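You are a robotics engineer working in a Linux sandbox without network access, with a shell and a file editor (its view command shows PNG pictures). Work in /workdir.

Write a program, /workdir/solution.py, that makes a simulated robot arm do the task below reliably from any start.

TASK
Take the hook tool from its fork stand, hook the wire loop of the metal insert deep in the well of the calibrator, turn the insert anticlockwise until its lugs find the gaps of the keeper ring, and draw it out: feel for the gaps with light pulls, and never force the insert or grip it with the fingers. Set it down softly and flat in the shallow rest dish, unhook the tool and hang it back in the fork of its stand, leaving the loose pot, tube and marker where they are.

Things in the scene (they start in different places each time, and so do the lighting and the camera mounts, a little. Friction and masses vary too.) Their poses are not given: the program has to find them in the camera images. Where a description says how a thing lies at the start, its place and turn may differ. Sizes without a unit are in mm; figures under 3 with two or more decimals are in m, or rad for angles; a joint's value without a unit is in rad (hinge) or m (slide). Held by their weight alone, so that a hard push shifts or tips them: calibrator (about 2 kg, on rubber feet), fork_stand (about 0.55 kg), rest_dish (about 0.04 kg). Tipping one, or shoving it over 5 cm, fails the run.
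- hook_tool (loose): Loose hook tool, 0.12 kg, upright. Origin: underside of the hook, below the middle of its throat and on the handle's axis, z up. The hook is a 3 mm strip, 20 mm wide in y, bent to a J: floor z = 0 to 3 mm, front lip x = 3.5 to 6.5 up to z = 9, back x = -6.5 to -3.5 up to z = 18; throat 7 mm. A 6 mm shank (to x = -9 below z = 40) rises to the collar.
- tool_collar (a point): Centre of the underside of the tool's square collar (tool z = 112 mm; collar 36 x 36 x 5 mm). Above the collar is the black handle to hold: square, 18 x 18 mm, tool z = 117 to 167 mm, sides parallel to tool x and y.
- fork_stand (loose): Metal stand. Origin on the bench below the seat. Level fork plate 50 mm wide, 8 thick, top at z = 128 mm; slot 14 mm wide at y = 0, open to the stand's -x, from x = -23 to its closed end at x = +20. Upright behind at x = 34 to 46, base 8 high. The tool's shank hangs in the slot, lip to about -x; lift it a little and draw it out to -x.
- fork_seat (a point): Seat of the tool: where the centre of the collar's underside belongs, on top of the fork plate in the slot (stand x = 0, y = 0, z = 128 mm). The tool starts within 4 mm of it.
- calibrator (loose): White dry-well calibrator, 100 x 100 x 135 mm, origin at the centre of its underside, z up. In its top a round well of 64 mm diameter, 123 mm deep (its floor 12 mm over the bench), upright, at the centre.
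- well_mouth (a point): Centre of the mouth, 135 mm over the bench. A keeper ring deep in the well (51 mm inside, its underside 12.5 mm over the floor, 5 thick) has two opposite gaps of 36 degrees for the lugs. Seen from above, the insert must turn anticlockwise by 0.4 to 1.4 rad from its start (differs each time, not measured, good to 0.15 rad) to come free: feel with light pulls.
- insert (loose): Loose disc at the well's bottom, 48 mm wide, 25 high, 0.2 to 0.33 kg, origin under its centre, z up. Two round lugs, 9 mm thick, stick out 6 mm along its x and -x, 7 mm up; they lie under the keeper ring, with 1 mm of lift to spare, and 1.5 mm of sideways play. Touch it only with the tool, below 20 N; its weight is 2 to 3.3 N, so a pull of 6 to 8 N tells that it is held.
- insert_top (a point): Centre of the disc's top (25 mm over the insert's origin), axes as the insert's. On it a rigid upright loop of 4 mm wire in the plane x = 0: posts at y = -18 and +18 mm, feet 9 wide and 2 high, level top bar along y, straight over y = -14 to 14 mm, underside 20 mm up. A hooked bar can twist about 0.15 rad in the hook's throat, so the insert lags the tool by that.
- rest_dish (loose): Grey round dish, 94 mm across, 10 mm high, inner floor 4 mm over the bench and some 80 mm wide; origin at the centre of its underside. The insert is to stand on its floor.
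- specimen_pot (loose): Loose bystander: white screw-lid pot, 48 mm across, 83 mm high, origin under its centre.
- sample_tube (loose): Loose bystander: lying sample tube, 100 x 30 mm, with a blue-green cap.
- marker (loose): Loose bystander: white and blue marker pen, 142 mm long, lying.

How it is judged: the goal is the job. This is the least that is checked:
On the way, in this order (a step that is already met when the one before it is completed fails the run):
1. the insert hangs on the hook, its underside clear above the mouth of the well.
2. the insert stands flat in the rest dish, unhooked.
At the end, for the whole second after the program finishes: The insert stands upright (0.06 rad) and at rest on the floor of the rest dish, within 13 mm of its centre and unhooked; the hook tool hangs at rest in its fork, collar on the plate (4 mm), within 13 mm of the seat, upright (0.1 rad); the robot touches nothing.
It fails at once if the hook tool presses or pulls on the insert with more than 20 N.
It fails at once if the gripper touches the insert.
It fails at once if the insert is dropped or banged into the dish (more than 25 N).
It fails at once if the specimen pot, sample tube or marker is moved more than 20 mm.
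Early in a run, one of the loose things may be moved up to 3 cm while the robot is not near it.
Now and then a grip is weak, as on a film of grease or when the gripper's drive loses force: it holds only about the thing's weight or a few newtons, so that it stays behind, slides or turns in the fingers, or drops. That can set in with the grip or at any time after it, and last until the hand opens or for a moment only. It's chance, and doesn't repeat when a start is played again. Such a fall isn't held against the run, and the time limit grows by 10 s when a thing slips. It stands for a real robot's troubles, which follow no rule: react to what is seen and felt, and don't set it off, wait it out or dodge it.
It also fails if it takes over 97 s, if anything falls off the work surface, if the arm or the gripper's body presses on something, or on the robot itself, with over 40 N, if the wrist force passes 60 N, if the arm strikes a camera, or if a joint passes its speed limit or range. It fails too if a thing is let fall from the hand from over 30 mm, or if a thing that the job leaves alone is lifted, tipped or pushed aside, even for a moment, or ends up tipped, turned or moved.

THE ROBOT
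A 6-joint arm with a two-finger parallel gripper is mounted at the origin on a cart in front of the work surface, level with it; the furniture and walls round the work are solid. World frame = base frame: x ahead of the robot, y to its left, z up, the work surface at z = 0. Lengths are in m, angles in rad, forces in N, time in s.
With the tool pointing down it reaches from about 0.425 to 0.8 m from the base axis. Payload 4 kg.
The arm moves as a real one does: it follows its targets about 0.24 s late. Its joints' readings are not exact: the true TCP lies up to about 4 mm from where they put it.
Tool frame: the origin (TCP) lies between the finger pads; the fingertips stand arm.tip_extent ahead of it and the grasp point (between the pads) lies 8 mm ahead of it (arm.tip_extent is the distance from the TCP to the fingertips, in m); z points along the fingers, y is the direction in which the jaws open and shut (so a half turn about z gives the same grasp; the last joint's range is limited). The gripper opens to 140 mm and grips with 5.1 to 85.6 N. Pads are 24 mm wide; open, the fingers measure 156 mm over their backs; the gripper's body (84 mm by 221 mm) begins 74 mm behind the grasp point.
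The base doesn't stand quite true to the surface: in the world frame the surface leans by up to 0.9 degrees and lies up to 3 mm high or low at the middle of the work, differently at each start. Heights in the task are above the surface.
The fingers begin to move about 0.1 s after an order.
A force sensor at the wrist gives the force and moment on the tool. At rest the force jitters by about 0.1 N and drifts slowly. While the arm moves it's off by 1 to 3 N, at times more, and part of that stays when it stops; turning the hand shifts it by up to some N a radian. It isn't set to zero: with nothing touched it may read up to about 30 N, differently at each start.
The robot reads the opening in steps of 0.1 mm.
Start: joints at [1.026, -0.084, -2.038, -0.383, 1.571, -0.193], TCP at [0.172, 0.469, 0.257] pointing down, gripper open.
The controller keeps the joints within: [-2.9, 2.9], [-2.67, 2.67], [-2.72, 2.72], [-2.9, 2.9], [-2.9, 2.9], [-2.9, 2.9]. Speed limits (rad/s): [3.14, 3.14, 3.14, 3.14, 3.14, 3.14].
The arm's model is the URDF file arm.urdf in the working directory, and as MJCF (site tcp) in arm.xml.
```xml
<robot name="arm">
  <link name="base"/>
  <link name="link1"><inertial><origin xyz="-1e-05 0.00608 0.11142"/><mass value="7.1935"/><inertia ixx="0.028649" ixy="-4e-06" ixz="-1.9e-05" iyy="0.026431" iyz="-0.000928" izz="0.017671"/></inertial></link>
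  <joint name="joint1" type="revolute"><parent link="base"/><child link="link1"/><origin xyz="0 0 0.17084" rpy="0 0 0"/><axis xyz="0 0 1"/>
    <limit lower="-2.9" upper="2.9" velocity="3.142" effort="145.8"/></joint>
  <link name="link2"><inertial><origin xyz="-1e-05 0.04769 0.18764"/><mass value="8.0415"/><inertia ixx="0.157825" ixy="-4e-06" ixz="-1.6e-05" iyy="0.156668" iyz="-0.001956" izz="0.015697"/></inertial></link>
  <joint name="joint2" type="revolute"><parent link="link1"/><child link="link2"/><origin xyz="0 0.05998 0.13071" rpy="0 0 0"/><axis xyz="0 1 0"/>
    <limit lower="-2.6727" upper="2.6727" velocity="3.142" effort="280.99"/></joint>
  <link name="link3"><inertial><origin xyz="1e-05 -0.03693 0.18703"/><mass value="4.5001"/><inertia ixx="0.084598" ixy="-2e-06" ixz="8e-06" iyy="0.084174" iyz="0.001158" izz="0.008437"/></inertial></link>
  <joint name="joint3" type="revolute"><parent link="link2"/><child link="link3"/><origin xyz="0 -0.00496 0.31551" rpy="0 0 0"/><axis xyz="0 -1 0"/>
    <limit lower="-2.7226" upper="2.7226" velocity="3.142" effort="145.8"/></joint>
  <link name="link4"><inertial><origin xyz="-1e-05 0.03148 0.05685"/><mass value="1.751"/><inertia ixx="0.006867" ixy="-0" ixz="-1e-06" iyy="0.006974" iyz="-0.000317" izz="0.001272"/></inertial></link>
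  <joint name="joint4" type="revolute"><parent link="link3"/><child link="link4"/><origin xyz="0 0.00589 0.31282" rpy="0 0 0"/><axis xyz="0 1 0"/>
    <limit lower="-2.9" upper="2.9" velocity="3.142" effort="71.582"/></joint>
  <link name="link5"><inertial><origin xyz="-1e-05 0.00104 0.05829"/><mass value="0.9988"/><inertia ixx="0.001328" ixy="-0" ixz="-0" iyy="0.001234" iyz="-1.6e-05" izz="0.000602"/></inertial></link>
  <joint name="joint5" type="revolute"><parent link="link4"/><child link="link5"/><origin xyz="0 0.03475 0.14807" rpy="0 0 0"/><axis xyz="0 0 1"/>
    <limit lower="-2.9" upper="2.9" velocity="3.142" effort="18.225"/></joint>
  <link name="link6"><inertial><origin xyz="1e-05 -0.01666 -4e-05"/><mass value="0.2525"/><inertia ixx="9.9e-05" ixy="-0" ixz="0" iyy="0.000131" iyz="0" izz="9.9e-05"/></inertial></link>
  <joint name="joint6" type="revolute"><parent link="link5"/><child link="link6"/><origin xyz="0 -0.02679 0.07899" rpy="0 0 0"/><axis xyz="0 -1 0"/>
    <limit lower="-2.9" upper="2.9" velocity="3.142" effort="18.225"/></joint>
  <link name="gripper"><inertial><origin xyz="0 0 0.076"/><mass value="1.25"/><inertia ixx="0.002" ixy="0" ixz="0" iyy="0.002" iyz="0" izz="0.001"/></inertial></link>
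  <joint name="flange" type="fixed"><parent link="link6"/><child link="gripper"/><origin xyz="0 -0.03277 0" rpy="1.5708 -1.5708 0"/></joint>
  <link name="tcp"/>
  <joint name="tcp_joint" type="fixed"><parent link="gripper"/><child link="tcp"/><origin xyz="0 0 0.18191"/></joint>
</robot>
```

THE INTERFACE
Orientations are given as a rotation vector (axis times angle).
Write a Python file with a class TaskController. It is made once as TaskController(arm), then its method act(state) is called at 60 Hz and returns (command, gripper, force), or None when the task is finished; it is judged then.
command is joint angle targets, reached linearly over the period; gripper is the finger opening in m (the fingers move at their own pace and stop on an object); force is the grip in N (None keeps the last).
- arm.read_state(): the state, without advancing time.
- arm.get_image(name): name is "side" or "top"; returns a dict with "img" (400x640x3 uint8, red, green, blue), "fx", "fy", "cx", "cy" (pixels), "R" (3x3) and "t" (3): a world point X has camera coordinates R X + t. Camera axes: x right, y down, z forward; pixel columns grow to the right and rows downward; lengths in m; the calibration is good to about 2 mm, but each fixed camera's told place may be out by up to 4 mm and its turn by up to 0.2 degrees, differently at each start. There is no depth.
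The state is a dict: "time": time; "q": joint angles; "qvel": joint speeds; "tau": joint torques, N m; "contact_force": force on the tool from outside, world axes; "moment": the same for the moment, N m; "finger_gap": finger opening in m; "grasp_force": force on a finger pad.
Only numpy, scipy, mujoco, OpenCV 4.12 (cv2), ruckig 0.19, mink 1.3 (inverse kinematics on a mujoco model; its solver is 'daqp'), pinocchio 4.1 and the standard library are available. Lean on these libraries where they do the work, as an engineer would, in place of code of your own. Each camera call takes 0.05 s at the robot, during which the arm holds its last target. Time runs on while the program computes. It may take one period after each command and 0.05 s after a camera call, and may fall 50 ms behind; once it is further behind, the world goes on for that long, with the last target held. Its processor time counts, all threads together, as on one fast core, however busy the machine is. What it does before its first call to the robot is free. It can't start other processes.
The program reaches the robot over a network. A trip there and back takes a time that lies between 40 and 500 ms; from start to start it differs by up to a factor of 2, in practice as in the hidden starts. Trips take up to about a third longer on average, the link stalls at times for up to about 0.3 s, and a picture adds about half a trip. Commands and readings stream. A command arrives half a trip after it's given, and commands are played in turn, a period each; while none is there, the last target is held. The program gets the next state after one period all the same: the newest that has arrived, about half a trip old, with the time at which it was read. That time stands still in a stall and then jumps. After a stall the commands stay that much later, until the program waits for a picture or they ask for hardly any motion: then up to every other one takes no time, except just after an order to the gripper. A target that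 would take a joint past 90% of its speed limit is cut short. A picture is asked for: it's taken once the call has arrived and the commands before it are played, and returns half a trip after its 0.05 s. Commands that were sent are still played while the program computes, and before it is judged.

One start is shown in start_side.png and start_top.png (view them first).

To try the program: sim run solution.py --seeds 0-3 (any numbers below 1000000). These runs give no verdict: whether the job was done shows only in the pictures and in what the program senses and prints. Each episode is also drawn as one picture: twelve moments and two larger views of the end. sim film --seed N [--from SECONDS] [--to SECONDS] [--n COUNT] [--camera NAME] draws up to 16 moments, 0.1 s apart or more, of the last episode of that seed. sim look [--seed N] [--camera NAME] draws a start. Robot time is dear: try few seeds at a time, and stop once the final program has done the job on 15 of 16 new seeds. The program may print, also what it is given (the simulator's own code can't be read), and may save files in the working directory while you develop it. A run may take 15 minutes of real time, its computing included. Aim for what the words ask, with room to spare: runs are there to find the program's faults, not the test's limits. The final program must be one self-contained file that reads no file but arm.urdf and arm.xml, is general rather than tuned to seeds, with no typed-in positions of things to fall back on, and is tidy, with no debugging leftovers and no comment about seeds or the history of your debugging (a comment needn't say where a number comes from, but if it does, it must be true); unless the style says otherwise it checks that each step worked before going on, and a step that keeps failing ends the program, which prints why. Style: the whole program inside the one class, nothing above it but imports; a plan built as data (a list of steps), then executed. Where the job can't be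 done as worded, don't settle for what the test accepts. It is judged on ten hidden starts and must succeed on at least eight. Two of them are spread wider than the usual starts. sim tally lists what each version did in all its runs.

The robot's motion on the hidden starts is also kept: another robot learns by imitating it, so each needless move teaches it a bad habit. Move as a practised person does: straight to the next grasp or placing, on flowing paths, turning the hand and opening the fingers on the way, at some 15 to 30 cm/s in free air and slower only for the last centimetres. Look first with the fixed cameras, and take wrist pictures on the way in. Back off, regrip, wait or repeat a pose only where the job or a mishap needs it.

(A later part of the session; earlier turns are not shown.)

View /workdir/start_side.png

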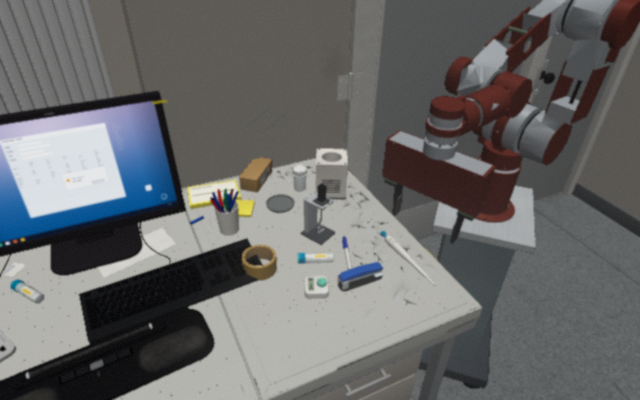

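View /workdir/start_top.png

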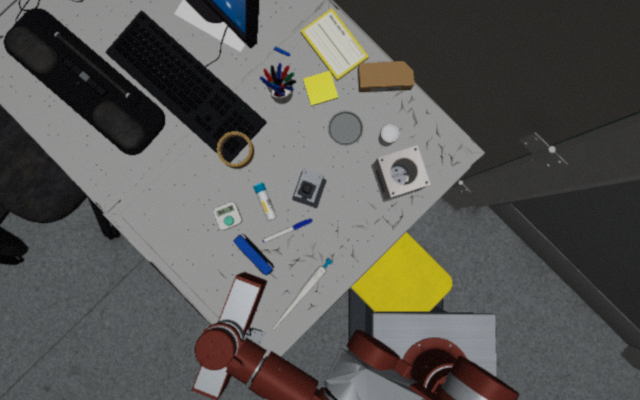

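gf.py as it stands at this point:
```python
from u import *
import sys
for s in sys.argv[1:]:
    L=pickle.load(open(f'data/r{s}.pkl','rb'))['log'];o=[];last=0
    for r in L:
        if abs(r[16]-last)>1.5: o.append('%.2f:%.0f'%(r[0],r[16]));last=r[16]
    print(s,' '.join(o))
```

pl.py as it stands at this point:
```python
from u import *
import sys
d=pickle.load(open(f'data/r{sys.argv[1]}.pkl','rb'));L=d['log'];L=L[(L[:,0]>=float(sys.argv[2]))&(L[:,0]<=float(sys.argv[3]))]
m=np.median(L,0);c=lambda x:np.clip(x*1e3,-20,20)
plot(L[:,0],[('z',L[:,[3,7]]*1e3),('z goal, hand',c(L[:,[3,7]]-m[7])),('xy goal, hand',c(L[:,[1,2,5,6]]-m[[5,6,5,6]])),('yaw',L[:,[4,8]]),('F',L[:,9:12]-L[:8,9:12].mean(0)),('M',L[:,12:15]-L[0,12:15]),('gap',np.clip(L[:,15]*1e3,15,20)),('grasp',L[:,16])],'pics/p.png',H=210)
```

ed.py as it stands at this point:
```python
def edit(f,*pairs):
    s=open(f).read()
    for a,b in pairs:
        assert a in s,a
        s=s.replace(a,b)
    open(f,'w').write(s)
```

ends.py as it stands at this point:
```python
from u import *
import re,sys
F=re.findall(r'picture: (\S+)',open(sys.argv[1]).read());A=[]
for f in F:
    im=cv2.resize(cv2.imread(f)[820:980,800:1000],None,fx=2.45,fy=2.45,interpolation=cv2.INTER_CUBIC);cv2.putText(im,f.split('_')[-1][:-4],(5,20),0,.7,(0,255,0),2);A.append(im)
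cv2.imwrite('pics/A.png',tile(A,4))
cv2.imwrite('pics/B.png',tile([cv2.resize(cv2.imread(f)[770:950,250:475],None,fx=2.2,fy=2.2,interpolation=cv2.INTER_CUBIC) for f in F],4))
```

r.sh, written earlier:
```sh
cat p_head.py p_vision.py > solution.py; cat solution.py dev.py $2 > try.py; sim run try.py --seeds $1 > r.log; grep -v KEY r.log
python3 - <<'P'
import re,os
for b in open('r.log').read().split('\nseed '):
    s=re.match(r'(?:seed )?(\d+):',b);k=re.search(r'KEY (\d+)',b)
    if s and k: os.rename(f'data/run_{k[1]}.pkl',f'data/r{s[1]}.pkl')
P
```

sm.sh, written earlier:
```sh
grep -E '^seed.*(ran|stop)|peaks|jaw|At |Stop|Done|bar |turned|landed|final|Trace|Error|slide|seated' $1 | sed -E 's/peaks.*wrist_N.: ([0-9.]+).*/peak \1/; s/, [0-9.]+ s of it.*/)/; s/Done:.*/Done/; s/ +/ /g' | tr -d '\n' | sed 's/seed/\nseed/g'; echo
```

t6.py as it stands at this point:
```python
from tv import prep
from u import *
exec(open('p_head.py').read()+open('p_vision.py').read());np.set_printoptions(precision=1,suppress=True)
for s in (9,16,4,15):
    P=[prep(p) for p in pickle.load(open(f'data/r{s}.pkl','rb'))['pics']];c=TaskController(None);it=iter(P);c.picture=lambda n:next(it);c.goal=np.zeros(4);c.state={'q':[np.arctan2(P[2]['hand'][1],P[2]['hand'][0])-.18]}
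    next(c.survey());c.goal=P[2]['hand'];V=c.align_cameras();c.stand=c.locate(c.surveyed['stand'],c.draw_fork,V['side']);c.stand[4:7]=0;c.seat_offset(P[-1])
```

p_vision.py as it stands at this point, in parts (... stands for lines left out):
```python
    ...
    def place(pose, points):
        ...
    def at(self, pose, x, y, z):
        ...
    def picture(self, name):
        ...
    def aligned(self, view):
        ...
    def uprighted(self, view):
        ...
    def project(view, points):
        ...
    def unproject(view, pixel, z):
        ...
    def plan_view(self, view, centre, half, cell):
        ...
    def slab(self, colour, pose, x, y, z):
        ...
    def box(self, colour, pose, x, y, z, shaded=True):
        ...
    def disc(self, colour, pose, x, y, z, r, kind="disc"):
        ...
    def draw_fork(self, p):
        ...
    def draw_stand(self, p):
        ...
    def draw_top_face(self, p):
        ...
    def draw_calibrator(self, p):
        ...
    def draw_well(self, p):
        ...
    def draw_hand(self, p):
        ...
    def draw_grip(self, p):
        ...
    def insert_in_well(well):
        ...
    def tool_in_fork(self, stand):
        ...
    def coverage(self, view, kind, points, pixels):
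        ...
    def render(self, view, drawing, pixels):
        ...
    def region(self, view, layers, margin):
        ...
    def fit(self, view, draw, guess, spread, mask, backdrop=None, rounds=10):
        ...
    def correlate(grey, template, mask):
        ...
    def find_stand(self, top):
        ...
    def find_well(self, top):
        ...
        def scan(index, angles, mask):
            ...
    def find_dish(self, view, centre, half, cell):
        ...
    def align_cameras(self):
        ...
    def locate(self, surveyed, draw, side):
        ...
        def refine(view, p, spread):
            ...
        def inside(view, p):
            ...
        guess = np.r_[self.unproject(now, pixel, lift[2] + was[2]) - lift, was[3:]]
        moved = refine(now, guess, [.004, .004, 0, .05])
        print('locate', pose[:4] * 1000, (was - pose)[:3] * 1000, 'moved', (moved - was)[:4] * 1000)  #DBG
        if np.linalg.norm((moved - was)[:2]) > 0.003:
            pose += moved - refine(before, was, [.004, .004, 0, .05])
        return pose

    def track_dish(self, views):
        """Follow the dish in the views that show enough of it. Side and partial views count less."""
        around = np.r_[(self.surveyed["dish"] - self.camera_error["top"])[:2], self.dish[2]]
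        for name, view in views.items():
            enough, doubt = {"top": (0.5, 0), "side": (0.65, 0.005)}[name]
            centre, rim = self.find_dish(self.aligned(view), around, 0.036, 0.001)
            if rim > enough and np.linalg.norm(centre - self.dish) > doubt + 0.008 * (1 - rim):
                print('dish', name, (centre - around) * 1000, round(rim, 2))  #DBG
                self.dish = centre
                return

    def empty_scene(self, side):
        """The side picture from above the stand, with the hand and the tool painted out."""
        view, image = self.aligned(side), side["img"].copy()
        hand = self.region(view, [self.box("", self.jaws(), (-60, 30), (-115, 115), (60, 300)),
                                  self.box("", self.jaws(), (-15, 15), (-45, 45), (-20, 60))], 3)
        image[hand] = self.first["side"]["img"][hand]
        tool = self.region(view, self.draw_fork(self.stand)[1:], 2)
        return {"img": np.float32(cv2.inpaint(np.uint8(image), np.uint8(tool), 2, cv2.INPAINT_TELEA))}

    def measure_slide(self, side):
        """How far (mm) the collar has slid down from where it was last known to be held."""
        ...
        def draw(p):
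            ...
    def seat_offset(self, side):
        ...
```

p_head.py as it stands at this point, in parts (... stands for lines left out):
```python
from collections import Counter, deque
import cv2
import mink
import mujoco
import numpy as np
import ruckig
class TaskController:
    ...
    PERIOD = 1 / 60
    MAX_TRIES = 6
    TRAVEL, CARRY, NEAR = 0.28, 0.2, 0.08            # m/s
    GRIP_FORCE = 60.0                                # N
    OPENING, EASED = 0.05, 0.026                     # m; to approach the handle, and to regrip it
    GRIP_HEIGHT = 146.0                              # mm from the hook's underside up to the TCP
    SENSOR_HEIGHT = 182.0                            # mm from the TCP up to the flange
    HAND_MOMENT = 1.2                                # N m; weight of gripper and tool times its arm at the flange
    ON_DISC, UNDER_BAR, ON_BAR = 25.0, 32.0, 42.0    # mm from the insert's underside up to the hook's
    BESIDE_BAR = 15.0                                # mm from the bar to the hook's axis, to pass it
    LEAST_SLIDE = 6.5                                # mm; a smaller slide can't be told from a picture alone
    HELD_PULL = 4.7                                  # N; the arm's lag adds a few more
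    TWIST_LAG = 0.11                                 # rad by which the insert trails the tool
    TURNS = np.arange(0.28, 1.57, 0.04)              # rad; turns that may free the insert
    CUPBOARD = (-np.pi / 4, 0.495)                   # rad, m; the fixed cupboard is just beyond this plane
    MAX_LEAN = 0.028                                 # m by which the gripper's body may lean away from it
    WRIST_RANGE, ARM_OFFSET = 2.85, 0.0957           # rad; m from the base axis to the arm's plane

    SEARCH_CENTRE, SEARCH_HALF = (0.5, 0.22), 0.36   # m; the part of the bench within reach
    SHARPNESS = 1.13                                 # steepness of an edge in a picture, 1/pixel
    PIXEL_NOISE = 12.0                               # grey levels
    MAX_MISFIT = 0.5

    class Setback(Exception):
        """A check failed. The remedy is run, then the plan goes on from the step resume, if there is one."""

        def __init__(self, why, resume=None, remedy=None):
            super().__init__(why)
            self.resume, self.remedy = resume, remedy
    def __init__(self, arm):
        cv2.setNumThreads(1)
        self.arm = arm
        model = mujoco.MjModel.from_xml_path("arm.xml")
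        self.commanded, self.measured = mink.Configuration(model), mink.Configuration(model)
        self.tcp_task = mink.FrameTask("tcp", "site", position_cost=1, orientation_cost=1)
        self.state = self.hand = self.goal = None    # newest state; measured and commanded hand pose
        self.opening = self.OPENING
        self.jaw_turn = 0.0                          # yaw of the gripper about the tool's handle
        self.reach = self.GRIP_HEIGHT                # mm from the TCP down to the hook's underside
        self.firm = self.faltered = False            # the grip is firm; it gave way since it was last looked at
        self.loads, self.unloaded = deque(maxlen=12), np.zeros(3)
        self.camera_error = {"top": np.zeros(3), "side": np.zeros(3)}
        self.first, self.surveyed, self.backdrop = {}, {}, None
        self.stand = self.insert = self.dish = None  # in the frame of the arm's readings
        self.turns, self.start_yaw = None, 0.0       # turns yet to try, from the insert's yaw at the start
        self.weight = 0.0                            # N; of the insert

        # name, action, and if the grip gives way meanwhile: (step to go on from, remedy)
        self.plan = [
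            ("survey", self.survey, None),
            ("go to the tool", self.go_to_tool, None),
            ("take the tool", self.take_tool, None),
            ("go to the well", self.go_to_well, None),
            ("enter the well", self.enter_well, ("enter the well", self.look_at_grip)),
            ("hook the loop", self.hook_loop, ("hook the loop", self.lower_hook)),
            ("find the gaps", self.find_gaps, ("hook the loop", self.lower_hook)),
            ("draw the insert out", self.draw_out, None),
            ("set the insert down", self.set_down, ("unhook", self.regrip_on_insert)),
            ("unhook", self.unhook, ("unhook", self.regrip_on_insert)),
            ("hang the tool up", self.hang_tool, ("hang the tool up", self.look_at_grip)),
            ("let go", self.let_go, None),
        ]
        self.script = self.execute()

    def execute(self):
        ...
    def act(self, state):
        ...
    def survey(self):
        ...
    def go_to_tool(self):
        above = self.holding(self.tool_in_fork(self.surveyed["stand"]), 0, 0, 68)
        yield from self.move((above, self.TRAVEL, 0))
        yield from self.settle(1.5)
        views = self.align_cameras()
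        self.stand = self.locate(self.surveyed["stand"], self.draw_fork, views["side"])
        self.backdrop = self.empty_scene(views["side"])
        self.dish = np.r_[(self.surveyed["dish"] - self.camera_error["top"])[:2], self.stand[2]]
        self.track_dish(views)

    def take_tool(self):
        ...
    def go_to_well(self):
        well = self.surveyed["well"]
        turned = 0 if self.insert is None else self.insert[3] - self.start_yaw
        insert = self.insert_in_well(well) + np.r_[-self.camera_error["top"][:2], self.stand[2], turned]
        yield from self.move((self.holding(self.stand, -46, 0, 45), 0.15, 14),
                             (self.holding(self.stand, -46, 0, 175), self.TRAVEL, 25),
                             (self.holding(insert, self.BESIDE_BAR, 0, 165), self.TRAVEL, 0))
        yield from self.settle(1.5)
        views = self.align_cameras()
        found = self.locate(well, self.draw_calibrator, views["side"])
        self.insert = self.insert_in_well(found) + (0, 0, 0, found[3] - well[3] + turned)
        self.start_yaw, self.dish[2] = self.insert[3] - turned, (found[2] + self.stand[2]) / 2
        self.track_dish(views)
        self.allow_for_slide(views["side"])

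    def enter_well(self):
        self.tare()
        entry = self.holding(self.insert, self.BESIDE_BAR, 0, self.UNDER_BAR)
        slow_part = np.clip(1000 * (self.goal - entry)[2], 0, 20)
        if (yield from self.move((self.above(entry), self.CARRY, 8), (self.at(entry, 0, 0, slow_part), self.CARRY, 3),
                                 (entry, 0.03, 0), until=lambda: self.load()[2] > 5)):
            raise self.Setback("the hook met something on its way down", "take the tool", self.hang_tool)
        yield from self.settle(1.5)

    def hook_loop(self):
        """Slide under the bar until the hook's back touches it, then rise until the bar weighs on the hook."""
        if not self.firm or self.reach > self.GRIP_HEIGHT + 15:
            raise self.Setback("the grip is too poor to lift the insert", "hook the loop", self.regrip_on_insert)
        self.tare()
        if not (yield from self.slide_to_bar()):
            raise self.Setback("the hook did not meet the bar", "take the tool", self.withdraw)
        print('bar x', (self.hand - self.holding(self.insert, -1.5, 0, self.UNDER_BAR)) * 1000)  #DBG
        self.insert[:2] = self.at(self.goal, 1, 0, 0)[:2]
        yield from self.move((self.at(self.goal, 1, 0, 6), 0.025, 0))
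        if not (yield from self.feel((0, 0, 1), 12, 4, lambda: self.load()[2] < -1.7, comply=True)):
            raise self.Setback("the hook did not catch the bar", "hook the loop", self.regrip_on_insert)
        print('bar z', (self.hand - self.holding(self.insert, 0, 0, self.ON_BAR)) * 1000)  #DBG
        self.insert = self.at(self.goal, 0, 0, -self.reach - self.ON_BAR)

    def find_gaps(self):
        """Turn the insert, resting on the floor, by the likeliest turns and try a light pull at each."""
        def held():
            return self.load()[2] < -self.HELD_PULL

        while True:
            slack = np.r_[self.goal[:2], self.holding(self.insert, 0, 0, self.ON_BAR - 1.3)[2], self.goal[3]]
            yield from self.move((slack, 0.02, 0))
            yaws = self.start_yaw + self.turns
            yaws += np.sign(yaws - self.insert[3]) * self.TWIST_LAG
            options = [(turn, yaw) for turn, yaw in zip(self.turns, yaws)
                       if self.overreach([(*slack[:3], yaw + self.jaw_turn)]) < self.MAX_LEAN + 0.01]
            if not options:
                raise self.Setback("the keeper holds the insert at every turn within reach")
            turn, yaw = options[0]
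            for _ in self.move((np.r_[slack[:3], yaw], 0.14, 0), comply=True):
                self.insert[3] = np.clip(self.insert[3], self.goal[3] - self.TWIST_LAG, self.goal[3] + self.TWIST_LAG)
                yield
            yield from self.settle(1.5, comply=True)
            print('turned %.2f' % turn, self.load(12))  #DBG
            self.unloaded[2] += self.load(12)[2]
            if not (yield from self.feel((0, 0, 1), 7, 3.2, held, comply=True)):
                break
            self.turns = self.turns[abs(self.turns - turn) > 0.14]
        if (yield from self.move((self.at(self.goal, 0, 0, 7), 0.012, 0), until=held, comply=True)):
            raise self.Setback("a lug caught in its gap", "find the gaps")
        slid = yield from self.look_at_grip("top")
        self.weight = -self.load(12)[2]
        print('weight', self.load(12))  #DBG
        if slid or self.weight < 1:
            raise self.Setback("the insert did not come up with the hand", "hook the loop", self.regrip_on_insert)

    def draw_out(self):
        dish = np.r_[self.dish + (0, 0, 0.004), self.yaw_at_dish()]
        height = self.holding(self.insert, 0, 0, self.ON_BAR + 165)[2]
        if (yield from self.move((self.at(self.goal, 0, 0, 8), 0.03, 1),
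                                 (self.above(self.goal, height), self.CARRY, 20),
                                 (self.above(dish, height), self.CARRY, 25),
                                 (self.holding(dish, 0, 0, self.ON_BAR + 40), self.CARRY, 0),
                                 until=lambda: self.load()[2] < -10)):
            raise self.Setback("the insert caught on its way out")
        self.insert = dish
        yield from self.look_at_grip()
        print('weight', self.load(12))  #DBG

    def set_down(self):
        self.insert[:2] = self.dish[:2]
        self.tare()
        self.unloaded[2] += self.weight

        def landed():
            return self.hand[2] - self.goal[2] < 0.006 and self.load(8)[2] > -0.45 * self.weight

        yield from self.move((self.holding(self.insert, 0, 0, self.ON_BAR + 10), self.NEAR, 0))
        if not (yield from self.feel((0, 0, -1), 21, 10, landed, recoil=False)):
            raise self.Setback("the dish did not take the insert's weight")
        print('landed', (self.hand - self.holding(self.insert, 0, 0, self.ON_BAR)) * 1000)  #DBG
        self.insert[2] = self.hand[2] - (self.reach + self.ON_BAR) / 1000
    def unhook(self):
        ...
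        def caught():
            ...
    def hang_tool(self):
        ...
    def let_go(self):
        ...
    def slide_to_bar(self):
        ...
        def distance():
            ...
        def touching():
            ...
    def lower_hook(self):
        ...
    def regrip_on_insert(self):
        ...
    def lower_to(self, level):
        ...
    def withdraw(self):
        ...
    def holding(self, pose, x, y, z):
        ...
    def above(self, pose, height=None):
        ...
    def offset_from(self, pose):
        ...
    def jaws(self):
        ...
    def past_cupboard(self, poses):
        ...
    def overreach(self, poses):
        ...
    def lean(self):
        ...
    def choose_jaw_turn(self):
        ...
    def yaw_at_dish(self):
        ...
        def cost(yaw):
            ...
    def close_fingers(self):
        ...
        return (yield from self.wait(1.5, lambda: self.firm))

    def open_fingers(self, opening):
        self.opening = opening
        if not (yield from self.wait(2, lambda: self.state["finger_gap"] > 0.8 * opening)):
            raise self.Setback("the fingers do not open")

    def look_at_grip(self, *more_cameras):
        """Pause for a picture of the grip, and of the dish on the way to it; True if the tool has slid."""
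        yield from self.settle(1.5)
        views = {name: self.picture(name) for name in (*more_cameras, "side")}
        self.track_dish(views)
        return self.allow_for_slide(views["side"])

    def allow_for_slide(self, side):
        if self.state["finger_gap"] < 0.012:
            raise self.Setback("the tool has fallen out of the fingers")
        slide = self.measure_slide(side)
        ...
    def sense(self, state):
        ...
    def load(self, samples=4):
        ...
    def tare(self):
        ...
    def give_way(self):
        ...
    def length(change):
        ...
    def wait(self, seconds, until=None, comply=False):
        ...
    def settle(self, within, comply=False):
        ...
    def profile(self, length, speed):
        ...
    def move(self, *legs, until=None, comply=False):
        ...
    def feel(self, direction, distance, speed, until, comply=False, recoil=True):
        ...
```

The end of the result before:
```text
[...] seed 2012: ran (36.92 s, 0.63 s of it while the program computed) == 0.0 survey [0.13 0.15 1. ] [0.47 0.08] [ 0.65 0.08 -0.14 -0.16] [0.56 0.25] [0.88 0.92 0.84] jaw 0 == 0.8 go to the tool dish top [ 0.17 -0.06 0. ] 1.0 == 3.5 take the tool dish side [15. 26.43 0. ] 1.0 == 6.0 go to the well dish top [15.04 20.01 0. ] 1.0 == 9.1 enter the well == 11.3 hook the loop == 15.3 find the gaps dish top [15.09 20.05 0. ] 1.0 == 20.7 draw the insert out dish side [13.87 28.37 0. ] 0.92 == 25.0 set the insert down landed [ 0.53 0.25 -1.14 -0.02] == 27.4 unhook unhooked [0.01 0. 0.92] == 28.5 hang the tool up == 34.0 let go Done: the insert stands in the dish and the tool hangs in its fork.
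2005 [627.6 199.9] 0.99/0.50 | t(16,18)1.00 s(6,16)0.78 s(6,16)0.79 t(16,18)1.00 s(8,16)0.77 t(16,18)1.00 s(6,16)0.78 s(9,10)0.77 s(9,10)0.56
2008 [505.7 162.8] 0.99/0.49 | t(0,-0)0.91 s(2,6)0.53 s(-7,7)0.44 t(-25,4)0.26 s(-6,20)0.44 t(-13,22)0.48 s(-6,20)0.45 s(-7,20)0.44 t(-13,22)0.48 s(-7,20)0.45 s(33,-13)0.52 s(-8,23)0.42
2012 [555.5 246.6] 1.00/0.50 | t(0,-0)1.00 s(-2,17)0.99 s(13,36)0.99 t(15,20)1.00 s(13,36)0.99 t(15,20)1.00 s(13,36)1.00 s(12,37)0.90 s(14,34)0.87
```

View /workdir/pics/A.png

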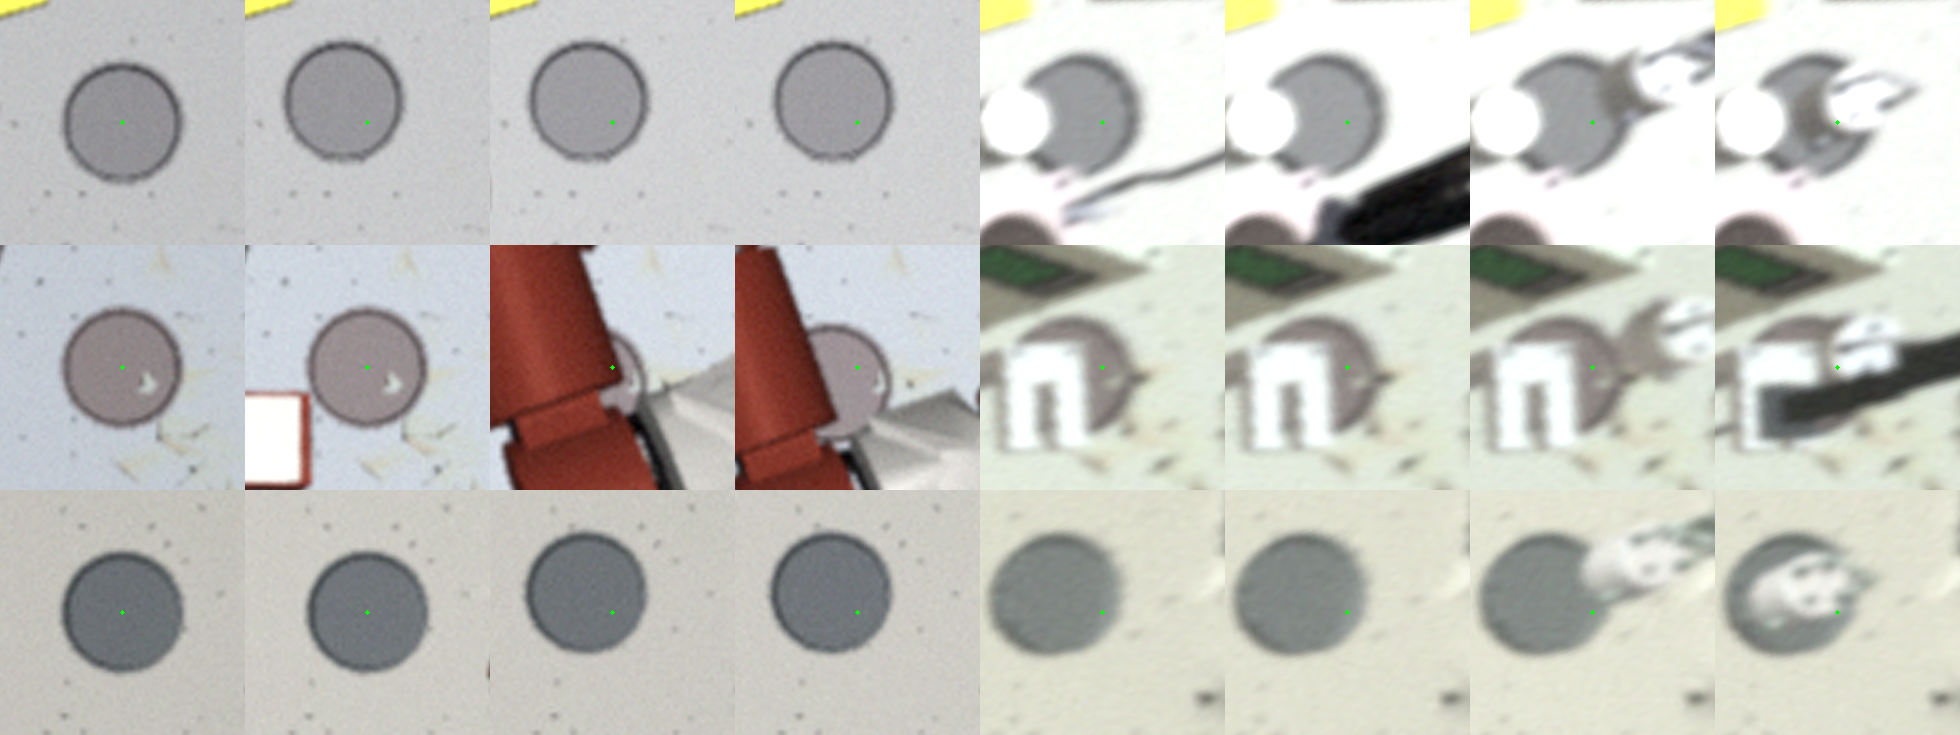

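```bash
cd /workdir; sh sm.sh o.log | grep 2008; python3 gf.py 2008; python3 pl.py 2008 14 34; python3 - <<'E'
from ed import edit
s=open('p_vision.py').read()
a=s.index('    def track_dish');b=s.index("    def empty_scene")
edit('p_vision.py',(s[a:b],'''    def track_dish(self, views):
        """Follow the dish, which may have been moved, keeping the clearest sighting of it.

        The side camera judges depth poorly, so it counts less and only measures the shift.
        """
        start = np.r_[(self.surveyed["dish"] - self.camera_error["top"])[:2], self.dish[2]]
        for name, view in views.items():
            centre, clarity = self.find_dish(self.aligned(view), start, 0.04, 0.001)
            if name == "side":
                before, rim = self.find_dish(self.aligned(self.first[name]), start, 0.02, 0.001)
                centre, clarity = start + centre - before, min(clarity, rim) - 0.3
            moved_since = clarity > self.CLEAR_SIGHT and np.linalg.norm(centre - self.dish) > 0.008
            print('dish', name, (centre - start)[:2] * 1000, '%.2f' % clarity)  #DBG
            if moved_since or clarity > max(0.33, self.dish_clarity - 0.05):
                self.dish, self.dish_clarity = centre, clarity

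'''))
s=open('p_head.py').read()
a=s.index('    def draw_out');b=s.index("        self.tare()\n        self.unloaded[2] += self.weight")
edit('p_head.py',(s[a:b],'''    def draw_out(self):
        """Lift the insert out and carry it to the dish, pausing for a look if the dish was hidden so far."""
        yaw, height = self.yaw_at_dish(), self.holding(self.insert, 0, 0, self.ON_BAR + 165)[2]

        def carry(*legs):
            if (yield from self.move(*legs, until=lambda: self.load()[2] < -10)):
                raise self.Setback("the insert caught on its way out")

        legs = [(self.at(self.goal, 0, 0, 8), 0.03, 1), (self.above(self.goal, height), self.CARRY, 20),
                (np.r_[self.dish[:2], height, yaw], self.CARRY, 25)]
        if self.dish_clarity < self.CLEAR_SIGHT:
            yield from carry(*legs)
            yield from self.settle(10)
            self.track_dish({"top": self.picture("top")})
            legs = [(np.r_[self.dish[:2], height, yaw], self.CARRY, 25)]
        self.insert = np.r_[self.dish + (0, 0, 0.004), yaw]
        yield from carry(*legs, (self.holding(self.insert, 0, 0, self.ON_BAR + 40), self.CARRY, 0))
        yield from self.look_at_grip()

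    def set_down(self):
'''),
('''        self.dish = np.r_[(self.surveyed["dish"] - self.camera_error["top"])[:2], self.stand[2]]
        self.track_dish(views)
''','''        self.dish = np.r_[(self.surveyed["dish"] - self.camera_error["top"])[:2], self.stand[2]]
'''),
('''        slid = yield from self.look_at_grip("top")
''','''        yield from self.settle(1.5)
        views = {name: self.picture(name) for name in ("top", "side")}
        self.track_dish(views)
        slid = self.allow_for_slide(views["side"])
'''),
('''look_at_grip(self, *more_cameras):
        """Pause for a picture of the grip, and of the dish on the way to it; True if the tool has slid."""
        yield from self.settle(1.5)
        views = {name: self.picture(name) for name in (*more_cameras, "side")}
        self.track_dish(views)
        return self.allow_for_slide(views["side"])''','''look_at_grip(self):
        """Pause for a picture of the grip; True if the tool has slid."""
        yield from self.settle(1.5)
        return self.allow_for_slide(self.picture("side"))'''),
("    MAX_MISFIT = 0.5\n","    MAX_MISFIT = 0.5                                 # share of a picture's contrast left unexplained\n    CLEAR_SIGHT = 0.55                               # share of the dish's rim that places it surely\n"),
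("        self.weight = 0.0 ","        self.dish_clarity = 0.0                      # of the sighting that placed the dish\n        self.weight = 0.0 "))
E
cp pics/p.png pics/C.png; sh r.sh 2005,2008,4 > o.log 2>&1; grep -E 'ran|peak|dish|At |Stop|Error' o.log | tr -d '\n' | sed 's/seed/\nseed/g; s/  */ /g'; python3 ends.py o.log
```

View /workdir/pics/B.png

View /workdir/pics/C.png

```text
seed 2008: ran (48.3 s) peak 6.45 [0.1 0.12 0.99] [0.43 0.35] [ 0.58 0.31 -0.34 -0.41] [0.51 0.16] [0.84 0.8 0.88] jaw 0 slide 2.5 0.13 slide 1.2 0.19 bar x [ 1.46 -0.64 0.08 0.05] bar z [-0.52 -0.2 2.61 0.02] turned 0.84 [ 0.89 0.46 -1.21] slide 0.6 0.14 At 'find the gaps': the insert did not come up with the hand; going on from 'hook the loop'. slide 0.3 0.14 bar x [0.53 0.87 0.91 0.02] bar z [-0.38 -0.2 -0.14 -0.07] turned 0.84 [-0.06 -0.02 -0.23] slide -0.2 0.14 slide -1.8 0.14 landed [0.2 0.16 3.81 0.06] seated [0.41 0.25 0.11 0.04] final [ 0. 0. 1.47 0. -0.95 0. 22.84] 0.15 Done
2008 4.86:60 24.91:9 24.93:0 25.32:60 45.76:0

seed 2005: ran (37.53 s, 0.68 s of it while the program computed) peaks (forces smoothed over 0.04 s; joint_speed as a share of its limit): {'wrist_N': 5.15, 'joint_speed': 0.29} dish top [16.15 17.81] 1.00 dish side [18.64 15.04] 0.47 dish top [16.2 17.8] 1.00 dish side [17.56 14.9 ] 0.48 Done: the insert stands in the dish and the tool hangs in its fork.
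seed 2008: ran (37.73 s, 0.69 s of it while the program computed) peaks (forces smoothed over 0.04 s; joint_speed as a share of its limit): {'wrist_N': 5.2, 'joint_speed': 0.25} dish top [-25.57 3.81] 0.26 dish side [-9.19 18.15] 0.15 dish top [-12.72 22.17] 0.48 dish side [-9.16 18.06] 0.14 dish top [-9.04 18.53] 0.59 Done: the insert stands in the dish and the tool hangs in its fork.
seed 4: ran (37.62 s, 0.7 s of it while the program computed) peaks (forces smoothed over 0.04 s; joint_speed as a share of its limit): {'wrist_N': 9.02, 'joint_speed': 0.27} dish top [14.88 -9.49] 0.53 dish side [15.21 -7.23] 0.12 dish top [17.52 -7.85] 0.77 dish side [16.57 -5.79] 0.09 Done: the insert stands in the dish and the tool hangs in its fork.
```

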